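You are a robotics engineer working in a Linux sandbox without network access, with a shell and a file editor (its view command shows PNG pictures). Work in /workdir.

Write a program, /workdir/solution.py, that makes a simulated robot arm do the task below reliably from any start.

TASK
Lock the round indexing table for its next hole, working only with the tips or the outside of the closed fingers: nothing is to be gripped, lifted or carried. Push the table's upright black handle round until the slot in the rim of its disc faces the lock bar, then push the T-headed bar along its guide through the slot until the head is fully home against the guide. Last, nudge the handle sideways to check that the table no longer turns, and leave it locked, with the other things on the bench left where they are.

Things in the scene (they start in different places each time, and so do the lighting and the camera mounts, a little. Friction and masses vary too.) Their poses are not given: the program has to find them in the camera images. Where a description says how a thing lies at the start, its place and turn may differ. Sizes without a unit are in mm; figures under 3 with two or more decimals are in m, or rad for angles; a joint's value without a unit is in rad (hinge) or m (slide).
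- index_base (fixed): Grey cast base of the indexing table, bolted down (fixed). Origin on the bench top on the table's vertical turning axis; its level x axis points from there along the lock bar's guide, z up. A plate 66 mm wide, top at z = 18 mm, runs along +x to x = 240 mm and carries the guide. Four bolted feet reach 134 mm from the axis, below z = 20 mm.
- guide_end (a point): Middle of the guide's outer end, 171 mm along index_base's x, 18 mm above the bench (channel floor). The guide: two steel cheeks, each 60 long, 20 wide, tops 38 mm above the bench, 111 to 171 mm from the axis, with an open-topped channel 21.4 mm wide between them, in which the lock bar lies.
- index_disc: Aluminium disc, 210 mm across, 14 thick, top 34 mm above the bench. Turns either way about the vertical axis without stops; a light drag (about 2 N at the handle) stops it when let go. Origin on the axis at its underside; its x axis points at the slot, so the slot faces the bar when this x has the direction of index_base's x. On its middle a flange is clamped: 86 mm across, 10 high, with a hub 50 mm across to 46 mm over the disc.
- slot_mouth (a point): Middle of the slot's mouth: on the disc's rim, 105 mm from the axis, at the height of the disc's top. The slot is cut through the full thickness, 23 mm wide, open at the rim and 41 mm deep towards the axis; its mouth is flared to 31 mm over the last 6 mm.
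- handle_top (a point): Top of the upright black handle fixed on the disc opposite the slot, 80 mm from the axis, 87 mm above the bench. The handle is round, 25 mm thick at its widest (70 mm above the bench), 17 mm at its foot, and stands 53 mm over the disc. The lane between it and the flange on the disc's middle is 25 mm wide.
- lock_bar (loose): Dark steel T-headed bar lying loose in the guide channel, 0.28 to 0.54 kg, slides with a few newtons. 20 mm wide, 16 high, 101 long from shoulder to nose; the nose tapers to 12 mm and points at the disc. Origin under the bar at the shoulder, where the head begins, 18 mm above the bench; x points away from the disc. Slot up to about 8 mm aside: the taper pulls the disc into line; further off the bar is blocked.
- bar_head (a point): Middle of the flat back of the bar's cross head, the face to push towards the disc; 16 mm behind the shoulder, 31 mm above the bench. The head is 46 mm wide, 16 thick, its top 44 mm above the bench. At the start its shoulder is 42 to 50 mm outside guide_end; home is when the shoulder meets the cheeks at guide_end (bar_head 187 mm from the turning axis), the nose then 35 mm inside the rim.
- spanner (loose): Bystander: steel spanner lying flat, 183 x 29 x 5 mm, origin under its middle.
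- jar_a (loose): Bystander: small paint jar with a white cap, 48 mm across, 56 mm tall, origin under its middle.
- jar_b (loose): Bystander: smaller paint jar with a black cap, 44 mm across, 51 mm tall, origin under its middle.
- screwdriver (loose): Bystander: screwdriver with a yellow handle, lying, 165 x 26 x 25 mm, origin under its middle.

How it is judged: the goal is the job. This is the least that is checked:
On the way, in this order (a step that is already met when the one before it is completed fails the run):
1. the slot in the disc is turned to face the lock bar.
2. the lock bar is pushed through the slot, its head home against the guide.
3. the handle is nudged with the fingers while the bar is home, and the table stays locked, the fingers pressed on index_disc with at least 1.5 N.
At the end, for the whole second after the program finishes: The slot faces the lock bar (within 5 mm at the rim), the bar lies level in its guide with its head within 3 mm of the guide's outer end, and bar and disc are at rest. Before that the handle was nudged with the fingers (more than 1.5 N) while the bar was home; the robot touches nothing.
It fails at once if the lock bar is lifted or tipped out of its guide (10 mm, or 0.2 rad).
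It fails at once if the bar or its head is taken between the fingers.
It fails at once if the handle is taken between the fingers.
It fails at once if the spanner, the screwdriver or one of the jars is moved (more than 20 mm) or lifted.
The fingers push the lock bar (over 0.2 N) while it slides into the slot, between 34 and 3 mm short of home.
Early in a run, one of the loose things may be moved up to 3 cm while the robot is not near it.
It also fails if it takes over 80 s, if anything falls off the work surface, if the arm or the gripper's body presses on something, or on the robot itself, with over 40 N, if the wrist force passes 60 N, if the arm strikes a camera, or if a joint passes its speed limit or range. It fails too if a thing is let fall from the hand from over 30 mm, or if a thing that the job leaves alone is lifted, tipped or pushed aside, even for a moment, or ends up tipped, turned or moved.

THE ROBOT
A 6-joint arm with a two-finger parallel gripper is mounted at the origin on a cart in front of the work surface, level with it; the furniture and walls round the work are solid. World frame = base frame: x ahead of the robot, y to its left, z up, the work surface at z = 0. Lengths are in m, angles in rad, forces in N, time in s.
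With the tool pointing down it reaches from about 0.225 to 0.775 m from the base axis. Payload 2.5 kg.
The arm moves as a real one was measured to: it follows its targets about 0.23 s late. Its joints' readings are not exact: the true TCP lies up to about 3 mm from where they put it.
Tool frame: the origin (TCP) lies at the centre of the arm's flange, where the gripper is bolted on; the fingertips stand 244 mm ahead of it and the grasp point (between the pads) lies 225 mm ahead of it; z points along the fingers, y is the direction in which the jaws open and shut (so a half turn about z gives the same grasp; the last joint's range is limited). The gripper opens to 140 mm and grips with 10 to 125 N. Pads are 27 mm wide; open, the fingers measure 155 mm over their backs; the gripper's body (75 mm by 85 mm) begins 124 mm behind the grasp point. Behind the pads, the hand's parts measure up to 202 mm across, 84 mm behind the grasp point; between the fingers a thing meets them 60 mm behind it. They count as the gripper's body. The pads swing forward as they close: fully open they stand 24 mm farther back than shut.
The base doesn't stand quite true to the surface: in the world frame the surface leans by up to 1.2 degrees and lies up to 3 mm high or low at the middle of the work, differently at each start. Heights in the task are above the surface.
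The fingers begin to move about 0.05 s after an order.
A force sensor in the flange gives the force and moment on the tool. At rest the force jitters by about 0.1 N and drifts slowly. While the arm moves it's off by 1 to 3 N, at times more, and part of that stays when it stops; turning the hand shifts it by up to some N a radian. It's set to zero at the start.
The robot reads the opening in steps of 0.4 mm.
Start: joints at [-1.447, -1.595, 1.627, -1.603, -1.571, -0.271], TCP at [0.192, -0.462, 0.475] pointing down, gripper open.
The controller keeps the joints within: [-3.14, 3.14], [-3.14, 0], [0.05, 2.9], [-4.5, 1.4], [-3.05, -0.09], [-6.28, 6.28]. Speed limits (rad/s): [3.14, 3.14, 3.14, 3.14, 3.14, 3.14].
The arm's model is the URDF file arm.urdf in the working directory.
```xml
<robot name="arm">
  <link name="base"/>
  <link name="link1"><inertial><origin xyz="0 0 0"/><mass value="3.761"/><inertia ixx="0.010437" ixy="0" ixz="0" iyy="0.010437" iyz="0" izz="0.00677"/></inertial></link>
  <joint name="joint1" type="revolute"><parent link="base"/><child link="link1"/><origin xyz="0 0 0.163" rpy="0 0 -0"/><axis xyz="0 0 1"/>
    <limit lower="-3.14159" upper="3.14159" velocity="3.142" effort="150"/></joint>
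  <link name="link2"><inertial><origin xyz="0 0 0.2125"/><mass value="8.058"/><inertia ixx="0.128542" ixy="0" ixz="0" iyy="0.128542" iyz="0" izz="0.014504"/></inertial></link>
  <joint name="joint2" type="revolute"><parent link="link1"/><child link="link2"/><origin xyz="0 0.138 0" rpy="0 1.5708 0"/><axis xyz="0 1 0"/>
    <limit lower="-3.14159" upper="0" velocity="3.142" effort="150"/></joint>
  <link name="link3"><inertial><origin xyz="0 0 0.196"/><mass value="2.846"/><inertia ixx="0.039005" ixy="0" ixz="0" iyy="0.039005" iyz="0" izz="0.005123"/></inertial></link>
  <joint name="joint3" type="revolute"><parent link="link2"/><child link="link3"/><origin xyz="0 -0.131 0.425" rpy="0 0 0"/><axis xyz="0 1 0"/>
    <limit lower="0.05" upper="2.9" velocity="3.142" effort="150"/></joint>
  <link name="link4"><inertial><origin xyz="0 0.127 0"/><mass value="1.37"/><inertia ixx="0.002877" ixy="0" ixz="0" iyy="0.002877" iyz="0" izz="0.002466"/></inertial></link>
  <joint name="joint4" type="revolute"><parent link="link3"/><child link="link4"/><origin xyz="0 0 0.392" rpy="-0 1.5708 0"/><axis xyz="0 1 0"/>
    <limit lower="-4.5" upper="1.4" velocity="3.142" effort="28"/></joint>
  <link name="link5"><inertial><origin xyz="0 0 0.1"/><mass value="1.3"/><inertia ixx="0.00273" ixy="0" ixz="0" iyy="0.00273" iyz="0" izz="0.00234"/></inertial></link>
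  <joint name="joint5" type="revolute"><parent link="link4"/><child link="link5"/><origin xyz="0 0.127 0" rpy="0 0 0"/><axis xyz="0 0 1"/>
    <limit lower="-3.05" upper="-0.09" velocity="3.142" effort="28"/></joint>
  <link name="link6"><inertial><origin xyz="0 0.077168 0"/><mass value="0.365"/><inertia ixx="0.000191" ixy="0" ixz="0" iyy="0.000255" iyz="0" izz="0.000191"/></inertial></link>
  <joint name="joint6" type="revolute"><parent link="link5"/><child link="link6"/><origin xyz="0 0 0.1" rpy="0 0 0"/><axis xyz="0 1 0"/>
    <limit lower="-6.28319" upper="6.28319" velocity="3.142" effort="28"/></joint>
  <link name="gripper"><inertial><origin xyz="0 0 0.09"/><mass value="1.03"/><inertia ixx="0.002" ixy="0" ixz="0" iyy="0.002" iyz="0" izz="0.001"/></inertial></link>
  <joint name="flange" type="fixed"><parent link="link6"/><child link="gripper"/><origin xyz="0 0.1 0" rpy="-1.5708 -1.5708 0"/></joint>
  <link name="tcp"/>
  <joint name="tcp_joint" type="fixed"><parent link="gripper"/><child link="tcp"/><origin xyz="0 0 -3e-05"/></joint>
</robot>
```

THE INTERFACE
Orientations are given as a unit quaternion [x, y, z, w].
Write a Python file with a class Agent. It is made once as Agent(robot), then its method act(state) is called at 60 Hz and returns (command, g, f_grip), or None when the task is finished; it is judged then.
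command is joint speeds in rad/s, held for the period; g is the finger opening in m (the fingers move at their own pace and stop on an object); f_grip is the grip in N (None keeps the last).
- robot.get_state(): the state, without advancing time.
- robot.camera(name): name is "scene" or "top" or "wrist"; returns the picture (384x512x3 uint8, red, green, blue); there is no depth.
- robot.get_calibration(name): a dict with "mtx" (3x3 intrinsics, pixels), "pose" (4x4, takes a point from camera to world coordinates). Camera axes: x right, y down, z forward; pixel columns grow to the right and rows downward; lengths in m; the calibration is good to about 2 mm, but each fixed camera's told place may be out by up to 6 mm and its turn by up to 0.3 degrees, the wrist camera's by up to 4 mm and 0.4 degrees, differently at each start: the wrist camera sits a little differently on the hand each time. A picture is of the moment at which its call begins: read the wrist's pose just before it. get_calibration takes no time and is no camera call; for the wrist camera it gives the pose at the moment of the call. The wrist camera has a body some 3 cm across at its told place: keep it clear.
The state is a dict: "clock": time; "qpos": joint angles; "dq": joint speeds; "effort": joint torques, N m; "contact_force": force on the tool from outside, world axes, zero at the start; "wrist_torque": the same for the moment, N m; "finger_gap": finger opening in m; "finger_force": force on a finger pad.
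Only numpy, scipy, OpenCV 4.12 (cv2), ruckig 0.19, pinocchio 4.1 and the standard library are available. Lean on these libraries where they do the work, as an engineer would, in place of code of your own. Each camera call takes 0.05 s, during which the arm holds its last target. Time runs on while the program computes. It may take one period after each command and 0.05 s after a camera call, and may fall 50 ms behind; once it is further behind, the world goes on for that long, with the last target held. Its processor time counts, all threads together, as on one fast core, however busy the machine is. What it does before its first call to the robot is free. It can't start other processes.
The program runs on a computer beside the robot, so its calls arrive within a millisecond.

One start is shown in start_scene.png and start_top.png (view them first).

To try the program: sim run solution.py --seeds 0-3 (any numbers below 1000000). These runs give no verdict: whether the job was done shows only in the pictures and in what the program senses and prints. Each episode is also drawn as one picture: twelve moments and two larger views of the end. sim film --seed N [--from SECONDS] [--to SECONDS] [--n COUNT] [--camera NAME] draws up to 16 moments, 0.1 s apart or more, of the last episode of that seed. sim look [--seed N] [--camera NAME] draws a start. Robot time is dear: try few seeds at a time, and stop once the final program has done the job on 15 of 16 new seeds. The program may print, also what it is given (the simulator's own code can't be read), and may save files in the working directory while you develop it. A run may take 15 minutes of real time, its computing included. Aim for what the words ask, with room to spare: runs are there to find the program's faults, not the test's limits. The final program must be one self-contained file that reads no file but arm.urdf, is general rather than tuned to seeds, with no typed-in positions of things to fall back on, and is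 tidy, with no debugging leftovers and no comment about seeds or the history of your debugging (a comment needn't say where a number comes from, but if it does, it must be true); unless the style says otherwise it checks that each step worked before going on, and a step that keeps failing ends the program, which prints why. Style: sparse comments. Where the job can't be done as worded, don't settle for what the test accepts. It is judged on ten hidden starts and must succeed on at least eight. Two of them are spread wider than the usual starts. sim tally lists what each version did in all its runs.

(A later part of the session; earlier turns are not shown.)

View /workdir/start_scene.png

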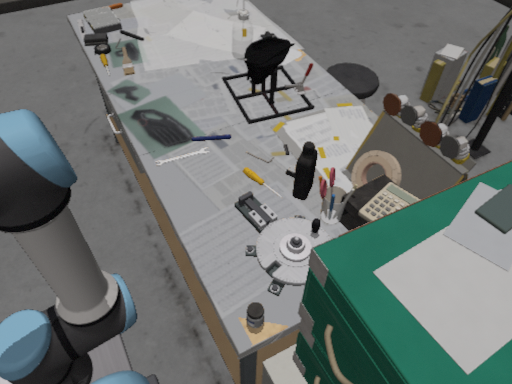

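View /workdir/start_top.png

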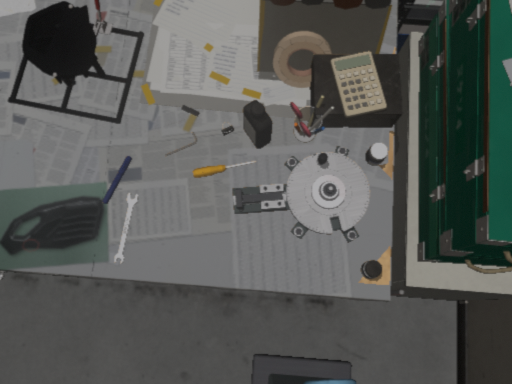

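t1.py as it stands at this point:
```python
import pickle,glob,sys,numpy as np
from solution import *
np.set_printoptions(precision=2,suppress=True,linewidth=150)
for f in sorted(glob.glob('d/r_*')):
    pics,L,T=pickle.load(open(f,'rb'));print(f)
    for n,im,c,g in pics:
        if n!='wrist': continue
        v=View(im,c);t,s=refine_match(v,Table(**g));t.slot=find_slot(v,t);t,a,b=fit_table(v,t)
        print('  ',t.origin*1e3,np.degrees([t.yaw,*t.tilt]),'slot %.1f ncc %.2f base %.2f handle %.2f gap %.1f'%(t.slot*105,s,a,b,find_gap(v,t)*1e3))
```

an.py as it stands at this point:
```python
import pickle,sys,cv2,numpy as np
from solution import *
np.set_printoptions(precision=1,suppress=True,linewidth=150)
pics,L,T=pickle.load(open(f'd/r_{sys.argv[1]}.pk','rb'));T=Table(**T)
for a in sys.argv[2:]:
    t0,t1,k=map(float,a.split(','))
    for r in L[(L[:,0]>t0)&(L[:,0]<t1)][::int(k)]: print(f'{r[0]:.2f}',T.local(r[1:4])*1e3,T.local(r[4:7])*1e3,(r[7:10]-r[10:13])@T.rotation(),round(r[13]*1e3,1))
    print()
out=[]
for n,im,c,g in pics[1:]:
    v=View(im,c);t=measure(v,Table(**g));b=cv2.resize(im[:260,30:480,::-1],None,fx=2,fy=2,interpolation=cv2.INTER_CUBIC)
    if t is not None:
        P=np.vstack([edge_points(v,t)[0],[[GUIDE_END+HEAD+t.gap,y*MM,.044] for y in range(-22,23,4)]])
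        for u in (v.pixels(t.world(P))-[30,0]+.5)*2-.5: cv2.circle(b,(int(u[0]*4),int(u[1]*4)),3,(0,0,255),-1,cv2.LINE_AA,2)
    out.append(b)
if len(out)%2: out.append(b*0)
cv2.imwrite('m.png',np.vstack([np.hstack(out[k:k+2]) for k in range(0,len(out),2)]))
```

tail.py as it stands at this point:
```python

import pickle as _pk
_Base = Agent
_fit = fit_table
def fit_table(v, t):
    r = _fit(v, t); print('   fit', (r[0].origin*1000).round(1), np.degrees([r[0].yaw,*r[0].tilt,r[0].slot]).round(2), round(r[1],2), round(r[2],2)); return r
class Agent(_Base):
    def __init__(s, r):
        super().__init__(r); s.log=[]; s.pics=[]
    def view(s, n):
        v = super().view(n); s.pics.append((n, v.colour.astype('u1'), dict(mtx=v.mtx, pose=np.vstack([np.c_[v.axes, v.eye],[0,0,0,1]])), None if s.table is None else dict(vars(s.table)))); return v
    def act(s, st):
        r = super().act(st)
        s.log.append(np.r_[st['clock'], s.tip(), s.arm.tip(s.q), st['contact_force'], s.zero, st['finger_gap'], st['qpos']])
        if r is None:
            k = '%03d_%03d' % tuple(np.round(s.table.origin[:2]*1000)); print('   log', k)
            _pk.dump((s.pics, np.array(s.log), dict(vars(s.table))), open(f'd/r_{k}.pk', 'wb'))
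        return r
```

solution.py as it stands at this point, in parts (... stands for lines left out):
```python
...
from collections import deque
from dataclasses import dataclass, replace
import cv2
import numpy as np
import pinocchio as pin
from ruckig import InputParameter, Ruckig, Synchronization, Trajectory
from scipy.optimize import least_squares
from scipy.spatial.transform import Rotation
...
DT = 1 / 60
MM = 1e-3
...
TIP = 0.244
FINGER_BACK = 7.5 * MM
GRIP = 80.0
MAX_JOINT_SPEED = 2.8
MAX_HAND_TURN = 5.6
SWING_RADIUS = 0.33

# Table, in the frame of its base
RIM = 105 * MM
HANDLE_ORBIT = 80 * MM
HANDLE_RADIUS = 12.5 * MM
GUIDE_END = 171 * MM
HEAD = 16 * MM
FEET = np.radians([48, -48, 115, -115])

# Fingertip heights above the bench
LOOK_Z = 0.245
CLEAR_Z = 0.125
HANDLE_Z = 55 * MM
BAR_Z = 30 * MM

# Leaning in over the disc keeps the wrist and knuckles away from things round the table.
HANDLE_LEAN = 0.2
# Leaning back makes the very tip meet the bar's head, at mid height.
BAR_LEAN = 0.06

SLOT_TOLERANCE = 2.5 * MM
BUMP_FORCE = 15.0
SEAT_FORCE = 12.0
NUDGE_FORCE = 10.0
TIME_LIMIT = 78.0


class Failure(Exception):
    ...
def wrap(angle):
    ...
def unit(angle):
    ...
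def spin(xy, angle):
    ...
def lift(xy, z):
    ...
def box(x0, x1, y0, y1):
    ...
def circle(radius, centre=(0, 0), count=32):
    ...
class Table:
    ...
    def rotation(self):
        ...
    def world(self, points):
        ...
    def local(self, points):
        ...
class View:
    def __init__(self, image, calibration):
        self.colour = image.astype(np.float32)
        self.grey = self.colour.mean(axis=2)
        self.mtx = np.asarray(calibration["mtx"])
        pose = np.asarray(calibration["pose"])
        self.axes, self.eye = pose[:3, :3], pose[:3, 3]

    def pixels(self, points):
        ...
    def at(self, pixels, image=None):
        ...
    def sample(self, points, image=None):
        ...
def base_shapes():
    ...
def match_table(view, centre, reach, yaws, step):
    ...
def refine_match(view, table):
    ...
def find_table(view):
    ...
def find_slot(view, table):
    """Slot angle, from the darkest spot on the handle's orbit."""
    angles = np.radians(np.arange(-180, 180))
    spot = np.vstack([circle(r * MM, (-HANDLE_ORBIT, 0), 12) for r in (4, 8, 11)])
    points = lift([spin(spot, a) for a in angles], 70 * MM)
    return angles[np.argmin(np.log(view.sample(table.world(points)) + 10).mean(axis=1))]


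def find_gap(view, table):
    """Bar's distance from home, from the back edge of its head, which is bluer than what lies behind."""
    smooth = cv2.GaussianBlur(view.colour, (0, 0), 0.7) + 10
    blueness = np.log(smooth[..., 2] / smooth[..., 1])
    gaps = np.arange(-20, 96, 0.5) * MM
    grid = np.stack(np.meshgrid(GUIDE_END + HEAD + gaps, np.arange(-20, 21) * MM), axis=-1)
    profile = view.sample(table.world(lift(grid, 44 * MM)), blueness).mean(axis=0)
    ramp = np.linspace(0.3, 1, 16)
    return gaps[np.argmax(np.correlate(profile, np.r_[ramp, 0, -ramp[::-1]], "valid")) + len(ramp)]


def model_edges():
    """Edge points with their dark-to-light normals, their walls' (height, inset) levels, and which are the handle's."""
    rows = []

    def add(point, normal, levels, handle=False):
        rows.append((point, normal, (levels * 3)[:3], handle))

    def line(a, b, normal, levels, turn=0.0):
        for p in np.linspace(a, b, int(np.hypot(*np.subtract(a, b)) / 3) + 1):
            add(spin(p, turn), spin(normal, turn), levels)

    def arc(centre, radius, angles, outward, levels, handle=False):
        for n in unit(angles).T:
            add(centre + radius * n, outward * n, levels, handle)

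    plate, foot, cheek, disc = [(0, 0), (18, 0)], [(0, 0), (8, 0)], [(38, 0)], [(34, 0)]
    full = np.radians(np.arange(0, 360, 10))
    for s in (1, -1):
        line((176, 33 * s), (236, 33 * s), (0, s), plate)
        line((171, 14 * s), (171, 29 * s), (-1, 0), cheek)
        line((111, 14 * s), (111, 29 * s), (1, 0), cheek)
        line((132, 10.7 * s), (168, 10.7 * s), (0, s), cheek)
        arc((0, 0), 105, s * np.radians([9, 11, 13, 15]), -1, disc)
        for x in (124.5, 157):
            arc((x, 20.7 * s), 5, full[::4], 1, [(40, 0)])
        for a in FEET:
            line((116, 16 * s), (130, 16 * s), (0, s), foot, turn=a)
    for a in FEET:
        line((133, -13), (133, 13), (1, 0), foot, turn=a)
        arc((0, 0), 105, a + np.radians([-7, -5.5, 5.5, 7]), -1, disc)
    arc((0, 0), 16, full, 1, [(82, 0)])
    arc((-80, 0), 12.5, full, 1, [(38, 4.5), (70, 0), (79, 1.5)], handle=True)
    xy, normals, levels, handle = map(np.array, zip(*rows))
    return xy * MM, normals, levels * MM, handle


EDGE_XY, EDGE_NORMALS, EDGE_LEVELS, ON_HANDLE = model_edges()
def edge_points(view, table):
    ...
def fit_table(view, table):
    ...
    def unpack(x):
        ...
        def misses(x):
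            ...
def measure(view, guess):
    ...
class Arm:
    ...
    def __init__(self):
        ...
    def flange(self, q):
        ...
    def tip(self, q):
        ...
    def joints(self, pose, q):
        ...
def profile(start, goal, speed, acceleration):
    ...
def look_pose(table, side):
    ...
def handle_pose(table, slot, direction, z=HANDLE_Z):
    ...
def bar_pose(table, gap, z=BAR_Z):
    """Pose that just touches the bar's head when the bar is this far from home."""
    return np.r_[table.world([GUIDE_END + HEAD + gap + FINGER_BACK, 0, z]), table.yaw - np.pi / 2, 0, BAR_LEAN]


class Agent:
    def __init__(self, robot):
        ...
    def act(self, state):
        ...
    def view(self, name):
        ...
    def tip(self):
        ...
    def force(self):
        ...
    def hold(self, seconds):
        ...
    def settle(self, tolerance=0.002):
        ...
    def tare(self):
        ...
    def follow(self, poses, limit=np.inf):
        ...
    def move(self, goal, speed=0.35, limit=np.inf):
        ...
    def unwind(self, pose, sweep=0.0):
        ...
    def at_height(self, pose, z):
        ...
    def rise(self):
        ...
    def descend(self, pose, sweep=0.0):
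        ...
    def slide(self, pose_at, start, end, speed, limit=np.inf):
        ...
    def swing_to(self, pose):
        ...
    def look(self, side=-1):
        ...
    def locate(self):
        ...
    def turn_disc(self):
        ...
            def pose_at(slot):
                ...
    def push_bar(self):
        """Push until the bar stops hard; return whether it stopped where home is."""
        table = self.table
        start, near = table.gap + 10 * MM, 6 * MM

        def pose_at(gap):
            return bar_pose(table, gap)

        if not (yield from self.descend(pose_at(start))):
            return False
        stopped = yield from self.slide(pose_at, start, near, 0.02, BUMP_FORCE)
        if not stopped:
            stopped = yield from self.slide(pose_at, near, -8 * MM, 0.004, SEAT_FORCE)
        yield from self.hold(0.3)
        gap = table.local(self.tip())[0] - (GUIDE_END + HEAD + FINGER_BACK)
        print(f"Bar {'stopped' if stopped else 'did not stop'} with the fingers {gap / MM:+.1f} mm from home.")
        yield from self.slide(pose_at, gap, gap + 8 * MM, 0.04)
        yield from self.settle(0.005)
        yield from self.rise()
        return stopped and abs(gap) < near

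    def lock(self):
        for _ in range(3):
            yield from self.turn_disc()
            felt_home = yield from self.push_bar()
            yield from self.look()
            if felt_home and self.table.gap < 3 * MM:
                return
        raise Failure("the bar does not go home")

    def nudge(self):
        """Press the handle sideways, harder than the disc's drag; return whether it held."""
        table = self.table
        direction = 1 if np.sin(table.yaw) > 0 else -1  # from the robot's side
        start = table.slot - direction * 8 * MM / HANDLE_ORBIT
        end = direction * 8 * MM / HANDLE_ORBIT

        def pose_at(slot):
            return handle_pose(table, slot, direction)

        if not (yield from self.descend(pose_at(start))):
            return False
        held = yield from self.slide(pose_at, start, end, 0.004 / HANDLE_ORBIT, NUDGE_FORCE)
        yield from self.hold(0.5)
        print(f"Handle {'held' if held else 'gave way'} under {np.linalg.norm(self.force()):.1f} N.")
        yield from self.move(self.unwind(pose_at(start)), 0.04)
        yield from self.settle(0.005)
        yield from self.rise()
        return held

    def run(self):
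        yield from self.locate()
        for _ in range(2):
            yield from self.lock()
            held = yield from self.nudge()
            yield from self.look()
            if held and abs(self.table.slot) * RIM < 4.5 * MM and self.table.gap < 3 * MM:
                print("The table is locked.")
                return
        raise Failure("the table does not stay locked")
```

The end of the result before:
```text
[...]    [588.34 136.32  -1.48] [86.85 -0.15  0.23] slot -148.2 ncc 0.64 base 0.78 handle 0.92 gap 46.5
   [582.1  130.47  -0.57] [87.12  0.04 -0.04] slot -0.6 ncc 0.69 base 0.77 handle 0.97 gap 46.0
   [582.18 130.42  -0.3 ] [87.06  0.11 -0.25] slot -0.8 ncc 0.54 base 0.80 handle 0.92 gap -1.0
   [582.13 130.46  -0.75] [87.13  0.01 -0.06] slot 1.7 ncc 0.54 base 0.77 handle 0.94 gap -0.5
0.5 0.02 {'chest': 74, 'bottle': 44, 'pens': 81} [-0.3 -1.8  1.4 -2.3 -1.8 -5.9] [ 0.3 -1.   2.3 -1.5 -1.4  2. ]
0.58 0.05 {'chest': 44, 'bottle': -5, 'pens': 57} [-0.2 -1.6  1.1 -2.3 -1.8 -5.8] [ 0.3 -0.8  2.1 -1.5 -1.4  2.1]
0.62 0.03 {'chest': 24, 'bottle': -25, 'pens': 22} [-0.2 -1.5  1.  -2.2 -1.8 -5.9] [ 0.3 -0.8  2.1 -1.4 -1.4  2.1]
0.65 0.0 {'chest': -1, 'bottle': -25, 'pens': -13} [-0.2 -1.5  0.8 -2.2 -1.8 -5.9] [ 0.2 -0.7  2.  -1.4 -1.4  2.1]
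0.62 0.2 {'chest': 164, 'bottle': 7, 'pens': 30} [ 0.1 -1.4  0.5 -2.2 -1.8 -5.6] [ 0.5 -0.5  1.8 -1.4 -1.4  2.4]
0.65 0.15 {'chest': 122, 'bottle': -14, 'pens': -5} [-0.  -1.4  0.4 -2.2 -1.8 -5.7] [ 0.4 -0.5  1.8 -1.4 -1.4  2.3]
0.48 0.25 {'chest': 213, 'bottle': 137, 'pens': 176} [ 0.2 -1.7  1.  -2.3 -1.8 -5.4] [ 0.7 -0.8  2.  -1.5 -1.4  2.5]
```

```bash
cd /workdir; python3 - <<'E'
s=open('solution.py').read()
s=s.replace('''# Leaning back makes the very tip meet the bar's head, at mid height.
BAR_LEAN = 0.06''','''# At the bar: sideways for the same reason, and back so that the very tip meets the head at mid height.
BAR_LEAN = (-0.1, 0.06)''').replace("table.yaw - np.pi / 2, 0, BAR_LEAN]","table.yaw - np.pi / 2, BAR_LEAN]")
open('solution.py','w').write(s)
E
sed -i 's/^_Base = Agent/_Base = Agent; np.set_printoptions(suppress=True)/' tail.py
cat solution.py tail.py > dev.py; for s in 17 22 23 25; do sim run dev.py --seeds $s; done
```

```text
seed 17: ran (43.51 s, 0.66 s of it while the program computed)
  peaks (forces smoothed over 0.04 s; joint_speed as a share of its limit): {'wrist_N': 12.96, 'joint_speed': 0.75}
  printed:
       fit [585.1   9.1   0.2] [ 94.46   0.01  -0.69 105.23] 0.81 0.86
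    4.5 s: slot +192.9 mm round the rim, bar 44.5 mm from home.
       fit [581.1  12.3   1.3] [ 94.43  -0.3   -0.12 105.96] 0.8 1.0
    7.0 s: slot +194.2 mm round the rim, bar 44.0 mm from home.
       fit [585.5   8.6   2.5] [94.45 -0.33 -0.33  0.66] 0.78 1.0
    18.9 s: slot +1.2 mm round the rim, bar 44.0 mm from home.
    Bar stopped with the fingers -0.1 mm from home.
       fit [585.5   8.6   2.5] [94.47 -0.33 -0.5   0.66] 0.8 0.94
    31.4 s: slot +1.2 mm round the rim, bar -1.0 mm from home.
    Handle held under 6.0 N.
       fit [585.6   8.7   2.7] [94.49 -0.22 -0.12  1.29] 0.79 1.0
    42.1 s: slot +2.4 mm round the rim, bar -1.0 mm from home.
    The table is locked.
       log 583_011
seed 17 drawn, picture: /workdir/pics/film_5_17.png
1 run
seed 22: ran (45.43 s, 0.61 s of it while the program computed)
  peaks (forces smoothed over 0.04 s; joint_speed as a share of its limit): {'wrist_N': 12.92, 'joint_speed': 0.76}
  printed:
       fit [569.   96.9  -0.4] [107.97   0.18  -1.2  169.48] 0.81 0.94
    4.6 s: slot +310.6 mm round the rim, bar 48.5 mm from home.
       fit [569.5 101.9  -1.6] [107.91  -0.06  -0.51 169.05] 0.75 0.92
    7.2 s: slot +309.8 mm round the rim, bar 48.5 mm from home.
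       fit [569.5  96.7   0.4] [108.03  -0.07  -1.38   1.08] 0.8 1.0
    21.0 s: slot +2.0 mm round the rim, bar 48.5 mm from home.
    Bar stopped with the fingers +0.3 mm from home.
       fit [569.4  96.7   0.4] [107.99   0.    -1.37   0.84] 0.81 1.0
    33.7 s: slot +1.5 mm round the rim, bar -0.5 mm from home.
    Handle held under 5.1 N.
       fit [569.5  96.9   0.3] [108.11   0.01  -1.46   1.24] 0.8 1.0
    44.1 s: slot +2.3 mm round the rim, bar -0.5 mm from home.
    The table is locked.
       log 569_099
seed 22 drawn, picture: /workdir/pics/film_6_22.png
1 run
seed 23: ran (57.4 s, 0.58 s of it while the program computed)
  peaks (forces smoothed over 0.04 s; joint_speed as a share of its limit): {'wrist_N': 13.29, 'joint_speed': 0.76}
  printed:
       fit [559.8  48.7   8.5] [  83.05    0.41   -1.63 -139.72] 0.86 1.0
    4.5 s: slot -256.0 mm round the rim, bar 48.0 mm from home.
       fit [565.5  53.1   8.1] [  82.99   -0.27   -0.9  -140.5 ] 0.81 1.0
    7.1 s: slot -257.5 mm round the rim, bar 47.5 mm from home.
       fit [559.8  48.4   9.6] [82.93  0.13 -1.21  0.44] 0.82 1.0
    19.2 s: slot +0.8 mm round the rim, bar 47.0 mm from home.
    Bar stopped with the fingers +0.1 mm from home.
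       fit [559.9  48.3   9.7] [83.04  0.16 -1.44  0.25] 0.82 0.97
    31.7 s: slot +0.5 mm round the rim, bar 40.5 mm from home.
    Bar stopped with the fingers +0.2 mm from home.
       fit [559.9  48.3   9.6] [83.04  0.19 -1.51  0.27] 0.83 1.0
    43.9 s: slot +0.5 mm round the rim, bar 41.0 mm from home.
    Bar stopped with the fingers +0.2 mm from home.
       fit [559.9  48.3   9.7] [83.03  0.14 -1.44  0.31] 0.83 1.0
    56.0 s: slot +0.6 mm round the rim, bar 40.5 mm from home.
    Stopped: the bar does not go home.
       log 563_051
seed 23 drawn, picture: /workdir/pics/film_7_23.png
1 run
seed 25: ran (57.05 s, 0.55 s of it while the program computed)
  peaks (forces smoothed over 0.04 s; joint_speed as a share of its limit): {'wrist_N': 13.04, 'joint_speed': 0.77}
  printed:
       fit [585.3  27.    3.7] [  86.68    0.76   -1.64 -122.42] 0.83 0.97
    4.5 s: slot -224.3 mm round the rim, bar 47.0 mm from home.
       fit [587.6  22.    3.3] [  86.63    0.45   -0.64 -123.67] 0.75 1.0
    7.0 s: slot -226.6 mm round the rim, bar 46.0 mm from home.
       fit [585.4  26.9   4.3] [86.71  0.88 -1.35  0.25] 0.86 0.97
    18.8 s: slot +0.5 mm round the rim, bar 46.5 mm from home.
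    Bar stopped with the fingers +0.3 mm from home.
       fit [585.3  26.8   4.3] [86.59  0.69 -1.12  0.55] 0.84 1.0
    31.2 s: slot +1.0 mm round the rim, bar 41.0 mm from home.
    Bar stopped with the fingers +0.3 mm from home.
       fit [585.3  26.8   4.3] [86.58  0.62 -1.14  0.59] 0.84 1.0
    43.4 s: slot +1.1 mm round the rim, bar 41.0 mm from home.
    Bar stopped with the fingers +0.3 mm from home.
       fit [585.3  26.8   4.2] [86.58  0.63 -1.15  0.6 ] 0.84 1.0
    55.7 s: slot +1.1 mm round the rim, bar 41.0 mm from home.
    Stopped: the bar does not go home.
       log 586_024
seed 25 drawn, picture: /workdir/pics/film_8_25.png
1 run
```

```bash
cd /workdir; python3 -c "
import pickle,cv2,numpy as np
rows=[]
for k in ('563_051','586_024','583_011'):
    p=pickle.load(open(f'd/r_{k}.pk','rb'))[0]
    rows.append(np.hstack([p[i][1][50:190,50:280,::-1] for i in (3,4)]))
cv2.imwrite('m.png',cv2.resize(np.vstack(rows),None,fx=3.5,fy=3.5,interpolation=cv2.INTER_CUBIC))"
```

View /workdir/m.png

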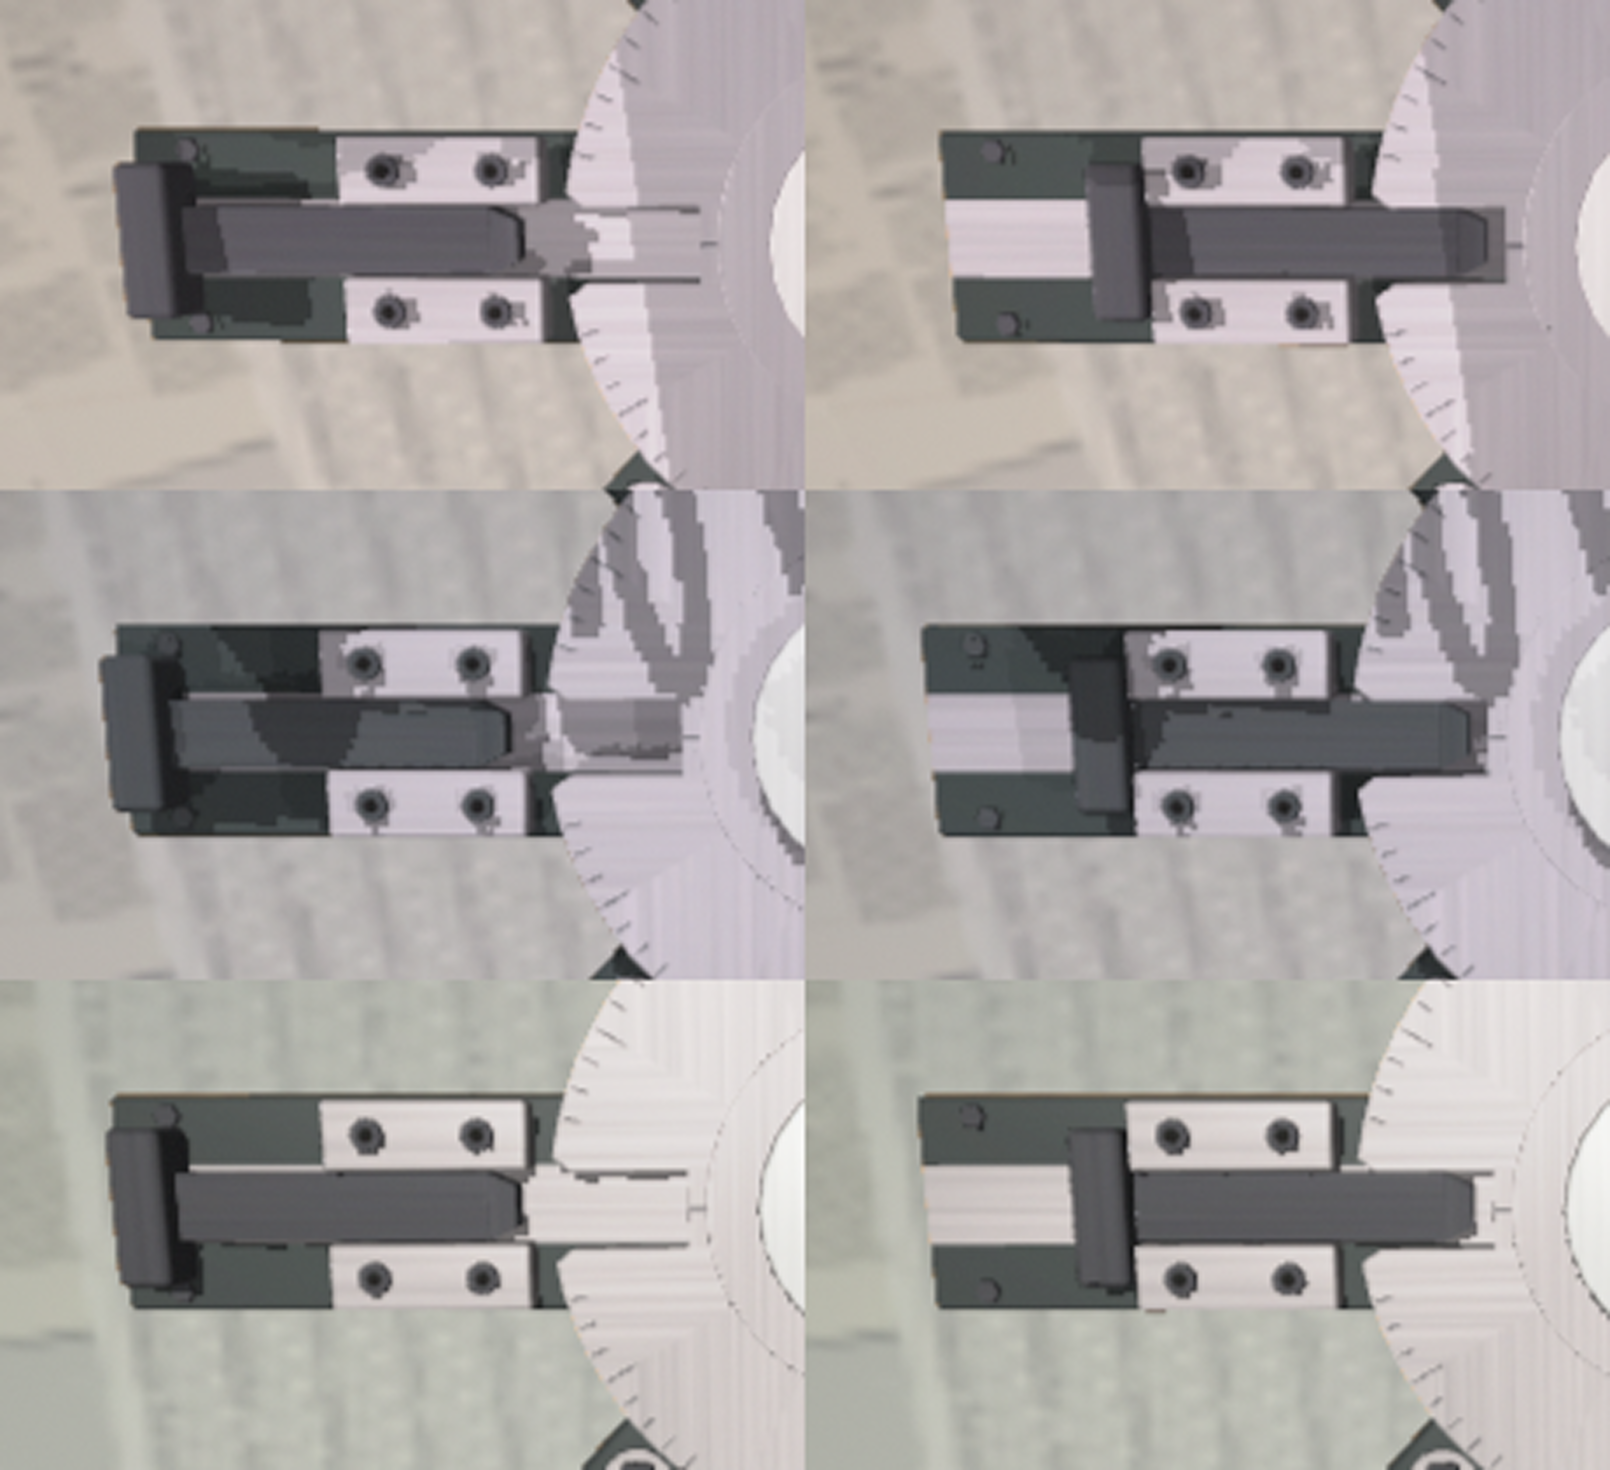

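```bash
cd /workdir; python3 - <<'E'
s=open('solution.py').read()
a=s.index('def find_gap'); b=s.index('def model_edges')
s=s[:a]+'''def find_gap(view, table):
    """Bar's distance from home: the bar is dark from end to end, on a light track."""
    gaps = np.arange(-8, 88, 0.5) * MM

    def brightness(x, z):
        grid = np.stack(np.meshgrid(gaps + x, np.arange(-5, 6) * MM), axis=-1)
        return np.log(view.sample(table.world(lift(grid, z))) + 10).mean(axis=0)

    def step(x, z, outward):
        beyond = np.mean([brightness(x + outward * d * MM, z) for d in (1, 2, 4)], axis=0)
        within = np.mean([brightness(x - outward * d * MM, z) for d in (1, 2, 4)], axis=0)
        return beyond - within

    back, nose = GUIDE_END + HEAD, GUIDE_END - SHANK
    lightest = np.max([brightness(x, 44 * MM) for x in np.linspace(GUIDE_END - 60 * MM, back - 3 * MM, 24)], axis=0)
    return gaps[np.argmax(step(back, 44 * MM, 1) + 0.5 * step(nose, 34 * MM, -1) - lightest)]


'''+s[b:]
s=s.replace("HEAD = 16 * MM\n","HEAD = 16 * MM\nSHANK = 101 * MM\n")
s=s.replace('''        self.colour = image.astype(np.float32)
        self.grey = self.colour.mean(axis=2)
''','''        self.grey = image.mean(axis=2, dtype=np.float32)
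''')
s=s.replace('''            felt_home = yield from self.push_bar()
            yield from self.look()
            if felt_home and self.table.gap < 3 * MM:
                return
''','''            if (yield from self.push_bar()):
                return
            yield from self.look()
            if self.table.gap < HOME_TOLERANCE:
                return
''').replace("abs(self.table.slot) * RIM < 4.5 * MM and self.table.gap < 3 * MM","abs(self.table.slot) * RIM < LOCKED_PLAY and self.table.gap < HOME_TOLERANCE")
s=s.replace("BUMP_FORCE = 15.0","LOCKED_PLAY = 4.5 * MM\nHOME_TOLERANCE = 2 * MM\nBUMP_FORCE = 15.0")
s=s.replace("start = table.slot - direction * 8 * MM / HANDLE_ORBIT\n        end = direction * 8 * MM / HANDLE_ORBIT","end = direction * 9 * MM / HANDLE_ORBIT\n        start = -end")
open('solution.py','w').write(s)
E
sed -i "s/v.colour.astype('u1')/np.dstack([v.grey.round().astype('u1')]*3)/" tail.py
python3 t1.py
cat > t2.py <<'E'
import pickle,glob,sys,numpy as np
from solution import *
rng=np.random.default_rng(0);R=[]
for f in sorted(glob.glob('d/r_*')):
    pics,L,T=pickle.load(open(f,'rb'))
    for n,im,c,g in pics:
        if n!='wrist': continue
        t0=measure(View(im,c),Table(**g))
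        for k in range(8):
            m=np.ones(im.shape[:2],'f4')
            for j in range(3): cv2.fillPoly(m,[cv2.boxPoints(((rng.uniform(60,420),rng.uniform(60,190)),(rng.uniform(15,60),rng.uniform(40,160)),rng.uniform(0,180))).astype('i4')],.55)
            G=Table(**g);G.origin=G.origin+np.r_[rng.uniform(-.012,.012,2),0];G.yaw+=rng.uniform(-.03,.03)
            t=measure(View(im*cv2.GaussianBlur(m,(0,0),.6)[...,None],c),G)
            R.append([np.nan]*5 if t is None else np.r_[(t.origin-t0.origin)*1e3,wrap(t.slot-t0.slot)*105,(t.gap-t0.gap)*1e3])
R=np.abs(R);print(len(R),'rejected',np.isnan(R[:,0]).sum());print(np.nanpercentile(R,[50,95,99,100],axis=0).round(1),(R>2.5).sum(0))
E
python3 t2.py
```

```text
d/r_563_051.pk
   [559.84  48.71   8.52] [83.05  0.41 -1.63] slot -256.0 ncc 0.70 base 0.86 handle 1.00 gap 34.5
   [565.45  53.14   8.15] [82.99 -0.27 -0.9 ] slot -257.5 ncc 0.72 base 0.81 handle 1.00 gap 34.5
   [559.82  48.36   9.59] [82.93  0.13 -1.21] slot 0.8 ncc 0.76 base 0.82 handle 1.00 gap 47.0
   [559.88  48.27   9.65] [83.04  0.16 -1.44] slot 0.5 ncc 0.65 base 0.82 handle 0.97 gap -1.0
   [559.86  48.27   9.65] [83.04  0.19 -1.51] slot 0.5 ncc 0.65 base 0.83 handle 1.00 gap -1.0
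   [559.86  48.27   9.69] [83.03  0.14 -1.44] slot 0.6 ncc 0.65 base 0.83 handle 1.00 gap -1.0
d/r_569_099.pk
   [569.04  96.95  -0.42] [107.97   0.18  -1.2 ] slot 310.6 ncc 0.67 base 0.81 handle 0.94 gap 35.0
   [569.48 101.86  -1.63] [107.91  -0.06  -0.51] slot 309.8 ncc 0.58 base 0.75 handle 0.92 gap 35.0
   [569.51  96.71   0.43] [108.03  -0.07  -1.38] slot 2.0 ncc 0.67 base 0.80 handle 1.00 gap 35.0
   [569.38  96.72   0.37] [107.99   0.    -1.37] slot 1.5 ncc 0.58 base 0.81 handle 1.00 gap -1.0
   [569.47  96.86   0.29] [108.11   0.01  -1.46] slot 2.3 ncc 0.58 base 0.80 handle 1.00 gap -0.5
d/r_583_011.pk
   [585.1    9.12   0.21] [94.46  0.01 -0.69] slot 192.9 ncc 0.75 base 0.81 handle 0.86 gap 42.5
   [581.14  12.35   1.32] [94.43 -0.3  -0.12] slot 194.2 ncc 0.58 base 0.80 handle 1.00 gap 44.5
   [585.54   8.56   2.55] [94.45 -0.33 -0.33] slot 1.2 ncc 0.77 base 0.78 handle 1.00 gap 43.5
   [585.54   8.59   2.47] [94.47 -0.33 -0.5 ] slot 1.2 ncc 0.69 base 0.80 handle 0.94 gap -0.5
   [585.59   8.69   2.67] [94.49 -0.22 -0.12] slot 2.4 ncc 0.69 base 0.79 handle 1.00 gap -0.5
d/r_585_133.pk
   [581.81 130.51  -0.49] [86.92 -0.25 -0.22] slot -148.2 ncc 0.64 base 0.77 handle 1.00 gap 33.0
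   [588.34 136.32  -1.48] [86.85 -0.15  0.23] slot -148.2 ncc 0.64 base 0.78 handle 0.92 gap 33.0
   [582.1  130.47  -0.57] [87.12  0.04 -0.04] slot -0.6 ncc 0.69 base 0.77 handle 0.97 gap 33.0
   [582.18 130.42  -0.3 ] [87.06  0.11 -0.25] slot -0.8 ncc 0.54 base 0.80 handle 0.92 gap -1.0
   [582.13 130.46  -0.75] [87.13  0.01 -0.06] slot 1.7 ncc 0.54 base 0.77 handle 0.94 gap -0.5
d/r_586_024.pk
   [585.33  26.98   3.71] [86.68  0.76 -1.64] slot -224.3 ncc 0.73 base 0.83 handle 0.97 gap 33.0
   [587.58  21.97   3.29] [86.63  0.45 -0.64] slot -226.6 ncc 0.73 base 0.75 handle 1.00 gap 46.0
   [585.36  26.87   4.31] [86.71  0.88 -1.35] slot 0.5 ncc 0.74 base 0.86 handle 0.97 gap 32.5
   [585.31  26.79   4.29] [86.59  0.69 -1.12] slot 1.0 ncc 0.65 base 0.84 handle 1.00 gap -1.0
   [585.29  26.8    4.26] [86.58  0.62 -1.14] slot 1.1 ncc 0.65 base 0.84 handle 1.00 gap -1.0
   [585.31  26.79   4.24] [86.58  0.63 -1.15] slot 1.1 ncc 0.65 base 0.84 handle 1.00 gap -1.0
216 rejected 0
[[ 0.   0.   0.   0.1  0. ]
 [ 0.1  0.   0.1  0.2 11.9]
 [ 0.1  0.1  0.2  0.3 13.5]
 [ 0.1  0.1  0.3  0.4 14. ]] [ 0  0  0  0 13]
```

```bash
cd /workdir; python3 - <<'E'
s=open('solution.py').read()
a=s.index('def find_gap'); b=s.index('def model_edges')
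s=s[:a]+'''def find_gap(view, table):
    """Bar's distance from home: the bar is dark from end to end, on a light track."""
    gaps = np.arange(-8, 88, 0.5) * MM
    back, nose = GUIDE_END + HEAD, GUIDE_END - SHANK

    def brightness(xs, z):
        grids = [np.stack(np.meshgrid(gaps + x, np.arange(-5, 6) * MM), axis=-1) for x in xs]
        return np.array([np.log(view.sample(table.world(lift(g, z))) + 10).mean(axis=0) for g in grids])

    along = brightness(np.linspace(nose + 30 * MM, back - 3 * MM, 30), 44 * MM)
    bar = np.percentile(along, 70, axis=0)

    def step(x, z, outward):
        # Shadows and side faces, darker than the bar's top, do not count.
        offsets = outward * np.array([1, 2, 4]) * MM
        beyond, within = (np.maximum(brightness(x + d, z), bar).mean(axis=0) for d in (offsets, -offsets))
        return beyond - within

    return gaps[np.argmax(step(back, 44 * MM, 1) + 0.5 * step(nose, 34 * MM, -1) - (along.max(axis=0) - bar))]


'''+s[b:]
open('solution.py','w').write(s)
E
python3 t1.py | awk '{printf "%s ",$NF} END{print ""}'; sed -i 's/range(8)/range(16)/' t2.py; python3 t2.py
```

```text
d/r_563_051.pk 48.5 47.5 47.0 -1.0 -1.0 -1.0 d/r_569_099.pk 49.5 48.5 49.5 -1.0 -0.5 d/r_583_011.pk 45.5 45.0 44.0 -0.5 -0.5 d/r_585_133.pk 47.0 47.0 47.0 -1.0 -0.5 d/r_586_024.pk 47.5 46.5 47.0 -0.5 -0.5 -0.5 
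432 rejected 0
[[ 0.   0.   0.   0.   0. ]
 [ 0.1  0.   0.1  0.2 12. ]
 [ 0.1  0.1  0.2  0.3 36.9]
 [ 0.2  0.1  0.3  0.5 85. ]] [ 0  0  0  0 53]
```

```bash
cd /workdir; cat > t3.py <<'E'
import pickle,glob,sys,numpy as np
from solution import *
def v2(view,table,wn=.5,wl=1.,ws=1.,span=40):
    gaps = np.arange(-8, 88, 0.5) * MM
    back, nose = GUIDE_END + HEAD, GUIDE_END - SHANK
    def b(xs,z,ys=(-5,-2.5,0,2.5,5)):
        grids = [np.stack(np.meshgrid(gaps + x, np.array(ys) * MM), axis=-1) for x in xs]
        return np.array([np.log(view.sample(table.world(lift(g, z))) + 10).mean(axis=0) for g in grids])
    d=np.array([1,2,4])*MM
    beyond=b(back+d,.044).mean(0); 
    loc=beyond-b(back-d,.044).mean(0)
    far=beyond-b(back-np.arange(2,span,3)*MM,.044).max(0)
    n=b(nose-d,.034).mean(0)-b(nose+np.array([1,2,4,8])*MM,.034).mean(0)
    return gaps[np.argmax(ws*loc+wl*far+wn*n)]
rng=np.random.default_rng(0);C=[];C0=[]
for f in sorted(glob.glob('d/r_*')):
    pics,L,T=pickle.load(open(f,'rb'))
    for n,im,c,g in pics:
        if n!='wrist': continue
        t0=measure(View(im,c),Table(**g));C0.append((View(im,c),t0))
        for k in range(10):
            m=np.ones(im.shape[:2],'f4')
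            for j in range(3): cv2.fillPoly(m,[cv2.boxPoints(((rng.uniform(60,420),rng.uniform(60,190)),(rng.uniform(15,60),rng.uniform(40,160)),rng.uniform(0,180))).astype('i4')],.55)
            C.append((View(im*cv2.GaussianBlur(m,(0,0),.6)[...,None],c),t0))
for kw in [dict(wn=wn,wl=wl,ws=ws,span=sp) for wn in(0,.5,1) for wl,ws in((1,0),(1,1),(1,.5)) for sp in(40,80)]:
    print(kw,[sum(abs(v2(v,t,**kw)-t.gap)>.003 for v,t in X) for X in(C0,C)],len(C))
E
python3 t3.py
```

```text
{'wn': 0, 'wl': 1, 'ws': 0, 'span': 40} [np.int64(0), np.int64(26)] 270
{'wn': 0, 'wl': 1, 'ws': 0, 'span': 80} [np.int64(0), np.int64(33)] 270
{'wn': 0, 'wl': 1, 'ws': 1, 'span': 40} [np.int64(0), np.int64(20)] 270
{'wn': 0, 'wl': 1, 'ws': 1, 'span': 80} [np.int64(0), np.int64(20)] 270
{'wn': 0, 'wl': 1, 'ws': 0.5, 'span': 40} [np.int64(0), np.int64(20)] 270
{'wn': 0, 'wl': 1, 'ws': 0.5, 'span': 80} [np.int64(0), np.int64(23)] 270
{'wn': 0.5, 'wl': 1, 'ws': 0, 'span': 40} [np.int64(0), np.int64(31)] 270
{'wn': 0.5, 'wl': 1, 'ws': 0, 'span': 80} [np.int64(0), np.int64(35)] 270
{'wn': 0.5, 'wl': 1, 'ws': 1, 'span': 40} [np.int64(0), np.int64(23)] 270
{'wn': 0.5, 'wl': 1, 'ws': 1, 'span': 80} [np.int64(0), np.int64(23)] 270
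{'wn': 0.5, 'wl': 1, 'ws': 0.5, 'span': 40} [np.int64(0), np.int64(25)] 270
{'wn': 0.5, 'wl': 1, 'ws': 0.5, 'span': 80} [np.int64(0), np.int64(24)] 270
{'wn': 1, 'wl': 1, 'ws': 0, 'span': 40} [np.int64(6), np.int64(70)] 270
{'wn': 1, 'wl': 1, 'ws': 0, 'span': 80} [np.int64(6), np.int64(72)] 270
{'wn': 1, 'wl': 1, 'ws': 1, 'span': 40} [np.int64(3), np.int64(43)] 270
{'wn': 1, 'wl': 1, 'ws': 1, 'span': 80} [np.int64(3), np.int64(43)] 270
{'wn': 1, 'wl': 1, 'ws': 0.5, 'span': 40} [np.int64(1), np.int64(27)] 270
{'wn': 1, 'wl': 1, 'ws': 0.5, 'span': 80} [np.int64(1), np.int64(28)] 270
```

```bash
cd /workdir; python3 - <<'E'
s=open('solution.py').read()
a=s.index('def find_gap'); b=s.index('def model_edges')
s=s[:a]+'''def find_gap(view, table):
    """Bar's distance from home, from where the dark bar ends on its light track."""
    gaps = np.arange(-8, 88, 0.5) * MM

    def brightness(offsets):
        x, y = np.meshgrid(GUIDE_END + HEAD + gaps, np.arange(-6, 7, 2) * MM)
        strips = [lift(np.stack([x + d * MM, y], axis=-1), 44 * MM) for d in offsets]
        return np.array([np.log(view.sample(table.world(s)) + 1).mean(axis=0) for s in strips])

    beyond, within = brightness([1, 2, 4]).mean(axis=0), brightness([-1, -2, -4]).mean(axis=0)
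    # A shadow's edge makes a step too, but has something light shortly before it.
    lightest = brightness(range(-40, -1, 3)).max(axis=0)
    return gaps[np.argmax(2 * beyond - within - 1.5 * lightest)]


'''+s[b:]
s=s.replace("SHANK = 101 * MM\n","BAR_TRAVEL = 50 * MM\n").replace("start, near = table.gap + 10 * MM, 6 * MM","start, near = max(table.gap, BAR_TRAVEL) + 8 * MM, 6 * MM")
open('solution.py','w').write(s)
E
python3 t1.py | awk '{printf "%s ",$NF} END{print ""}'; sed -i 's/range(16)/range(10)/' t2.py; python3 t2.py
cat solution.py tail.py > dev.py; for s in 23 25 20; do sim run dev.py --seeds $s; done
```

```text
d/r_563_051.pk 48.5 48.0 48.0 -1.0 -1.0 -1.0 d/r_569_099.pk 50.0 49.5 50.0 -0.5 0.0 d/r_583_011.pk 46.0 45.5 45.0 -0.5 -0.5 d/r_585_133.pk 47.0 47.5 47.0 -0.5 -0.5 d/r_586_024.pk 48.0 46.5 47.5 -0.5 -0.5 -0.5 
270 rejected 0
[[ 0.   0.   0.   0.1  0. ]
 [ 0.1  0.   0.1  0.2 16.9]
 [ 0.1  0.1  0.2  0.5 40.6]
 [ 0.2  0.1  0.4  0.7 56. ]] [ 0  0  0  0 29]
seed 23: ran (42.68 s, 0.58 s of it while the program computed)
  peaks (forces smoothed over 0.04 s; joint_speed as a share of its limit): {'wrist_N': 13.33, 'joint_speed': 0.76}
  printed:
       fit [559.8  48.7   8.5] [  83.05    0.41   -1.63 -139.72] 0.86 1.0
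    4.5 s: slot -256.0 mm round the rim, bar 48.5 mm from home.
       fit [565.5  53.2   8.2] [  83.     -0.28   -0.83 -140.51] 0.81 1.0
    7.1 s: slot -257.5 mm round the rim, bar 48.0 mm from home.
       fit [559.8  48.4   9.6] [82.89  0.   -1.09  0.56] 0.82 1.0
    19.1 s: slot +1.0 mm round the rim, bar 48.0 mm from home.
    Bar stopped with the fingers +0.2 mm from home.
    Handle held under 5.6 N.
       fit [559.8  48.3   9.6] [82.88  0.01 -1.13  1.33] 0.81 1.0
    41.3 s: slot +2.4 mm round the rim, bar -0.5 mm from home.
    The table is locked.
       log 563_051
seed 23 drawn, picture: /workdir/pics/film_9_23.png
1 run
seed 25: ran (42.3 s, 0.5 s of it while the program computed)
  peaks (forces smoothed over 0.04 s; joint_speed as a share of its limit): {'wrist_N': 12.52, 'joint_speed': 0.77}
  printed:
       fit [585.3  27.    3.7] [  86.68    0.76   -1.64 -122.42] 0.83 0.97
    4.5 s: slot -224.3 mm round the rim, bar 48.0 mm from home.
       fit [587.6  22.    3.3] [  86.63    0.45   -0.64 -123.67] 0.75 1.0
    7.0 s: slot -226.6 mm round the rim, bar 46.5 mm from home.
       fit [585.4  26.9   4.3] [86.71  0.88 -1.35  0.25] 0.86 0.97
    18.8 s: slot +0.5 mm round the rim, bar 47.5 mm from home.
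    Bar stopped with the fingers +0.3 mm from home.
    Handle held under 5.4 N.
       fit [585.4  26.8   4.3] [86.71  0.88 -1.41  1.12] 0.85 1.0
    41.0 s: slot +2.0 mm round the rim, bar 0.0 mm from home.
    The table is locked.
       log 586_024
seed 25 drawn, picture: /workdir/pics/film_10_25.png
1 run
seed 20: ran (64.47 s, 0.6 s of it while the program computed)
  peaks (forces smoothed over 0.04 s; joint_speed as a share of its limit): {'wrist_N': 13.21, 'joint_speed': 0.76}
  printed:
       fit [556.1 151.1   2.7] [120.55  -0.43  -1.78 101.72] 0.78 0.78
    4.5 s: slot +186.4 mm round the rim, bar 46.5 mm from home.
       fit [558.6 154.4   4.4] [120.71  -0.55  -0.59 102.83] 0.77 1.0
    7.1 s: slot +188.4 mm round the rim, bar 45.0 mm from home.
       fit [556.7 151.2   4.4] [120.61  -0.49  -0.56   1.33] 0.78 1.0
    18.9 s: slot +2.4 mm round the rim, bar 44.5 mm from home.
    Bar stopped with the fingers +0.4 mm from home.
    Handle held under 5.1 N.
       fit [556.8 151.1   4.4] [120.71  -0.7   -2.14   0.88] 0.8 0.86
    41.1 s: slot +1.6 mm round the rim, bar 4.5 mm from home.
    Bar stopped with the fingers +0.4 mm from home.
    Handle held under 5.4 N.
       fit [556.8 151.1   4.3] [120.72  -0.72  -2.17   0.88] 0.81 0.81
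    63.1 s: slot +1.6 mm round the rim, bar 4.5 mm from home.
    Stopped: the table does not stay locked.
       log 557_153
seed 20 drawn, picture: /workdir/pics/film_11_20.png
1 run
```

```bash
cd /workdir; python3 an.py 557_153; python3 -c "
import pickle,cv2,numpy as np
p=pickle.load(open(f'd/r_557_153.pk','rb'))[0]
cv2.imwrite('top.png',cv2.resize(np.vstack([p[i][1][50:190,50:430,::-1] for i in (3,4)]),None,fx=4,fy=4,interpolation=cv2.INTER_CUBIC))"
```

View /workdir/top.png

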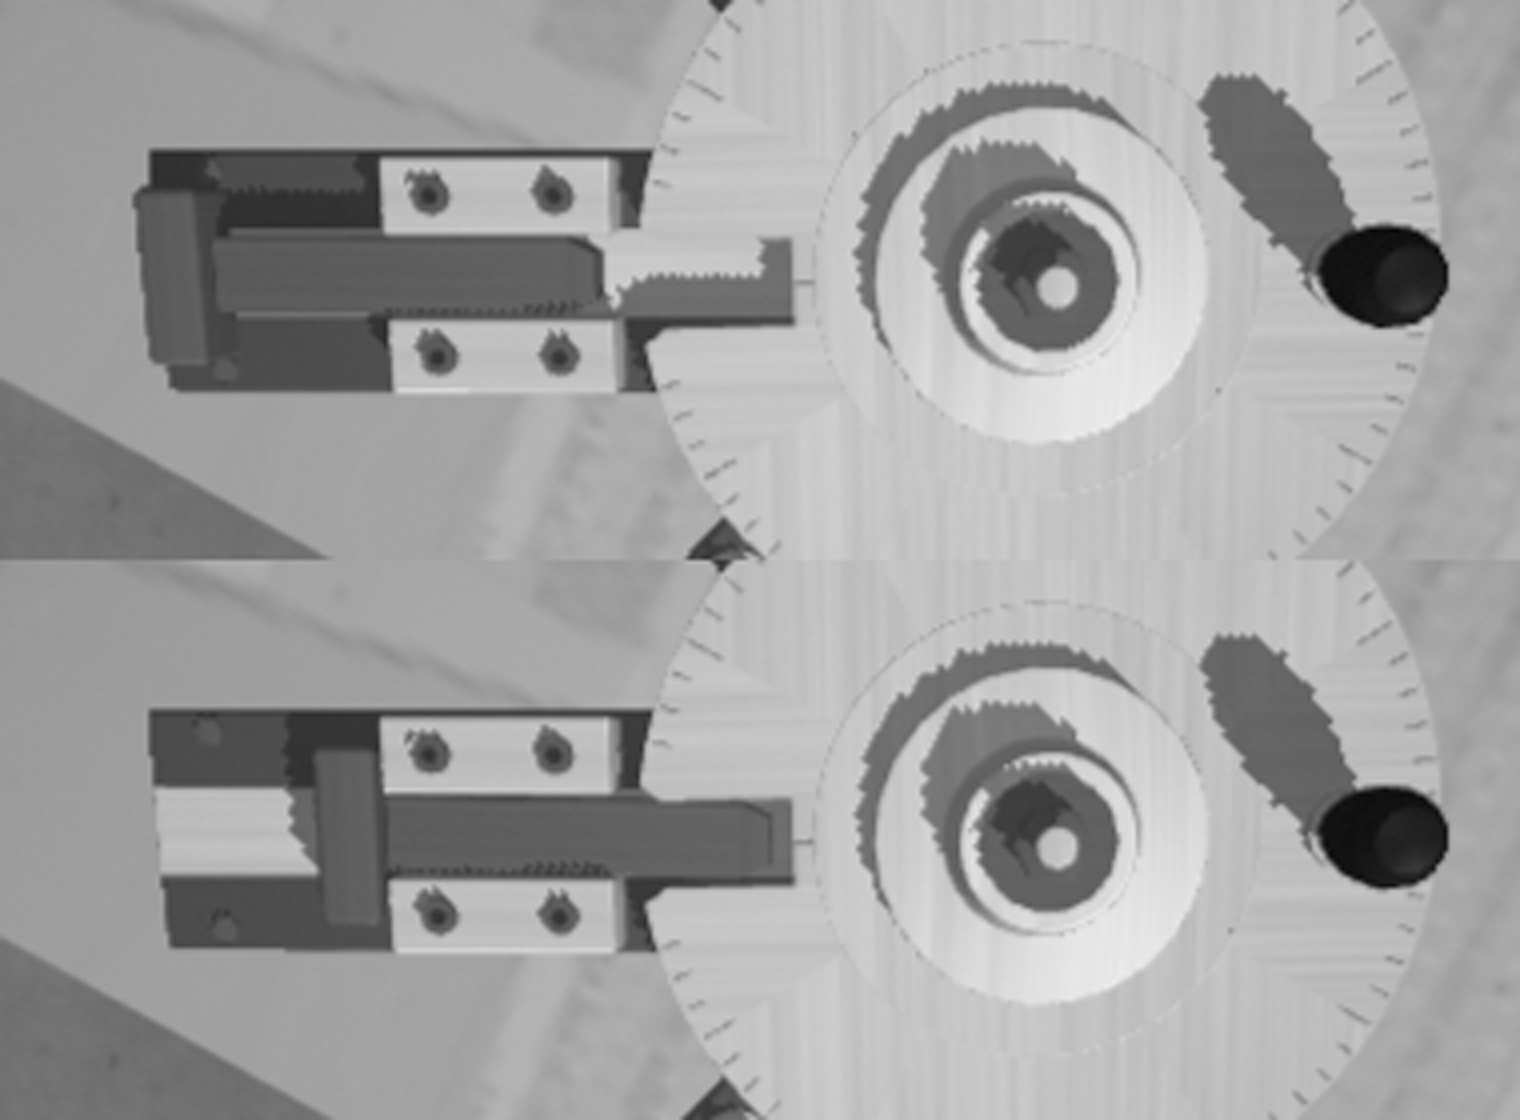

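```bash
cd /workdir; python3 - <<'E'
s=open('solution.py').read()
a=s.index('    def run(self)')
s=s[:a]+'''    def run(self):
        yield from self.locate()
        for _ in range(2):
            yield from self.lock()
            held = yield from self.nudge()
            yield from self.look()
            if not held or abs(self.table.slot) * RIM > LOCKED_PLAY:
                continue
            # The head's shadow can make the bar look short of home; touch then decides.
            if self.table.gap < HOME_TOLERANCE or (yield from self.push_bar()):
                print("The table is locked.")
                return
        raise Failure("the table does not stay locked")
'''
open('solution.py','w').write(s)
E
cat solution.py - > probe2.py <<'E'
class Agent(Agent):
    def run(s):
        yield from s.locate()
        t=s.table; print(t.origin, np.degrees(t.tilt))
        for x,y,z in [(GUIDE_END+t.gap+.008,0,.044),(0,.075*np.sign(t.slot)*-1*-1,.034)]:
            if x==0: x,y=spin([0,.07],t.slot)
            P=lambda h: np.r_[t.world([x,y,h]), t.yaw+np.pi/2,0,0]
            yield from s.descend(P(z+.011))
            hit=yield from s.slide(P,z+.011,z-.012,.005,3.5)
            print('touch',hit,np.round([x,y],3),'z err mm',round((t.local(s.tip())[2]-z)*1e3,1),'world',s.tip().round(4))
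            yield from s.rise()
E
for s in 20 23 25; do sim run probe2.py --seeds $s | grep -E "touch|\[|Met|ran"; done
```

```text
seed 20: ran (23.58 s, 0.5 s of it while the program computed)
    [0.55730496 0.15277679 0.00362924] [-0.48861004 -1.15604862]
    touch True [0.224 0.   ] z err mm -1.8 world [0.443  0.3464 0.0409]
    touch True [-0.068 -0.016] z err mm -3.3 world [0.6054 0.1026 0.0358]
seed 23: ran (23.65 s, 0.53 s of it while the program computed)
    [0.5626493  0.05093007 0.00836264] [ 0.06363351 -1.23087398]
    touch True [0.227 0.   ] z err mm -1.9 world [0.5904 0.2771 0.0455]
    touch True [ 0.045 -0.054] z err mm -3.7 world [0.6218 0.0891 0.0378]
seed 25: ran (22.58 s, 0.5 s of it while the program computed)
    [0.58645869 0.0244738  0.00350026] [ 0.60523231 -1.14006249]
    touch True [0.226 0.   ] z err mm 0.9 world [0.6003 0.2505 0.0438]
    touch True [ 0.058 -0.039] z err mm -1.6 world [0.629  0.081  0.0343]
```

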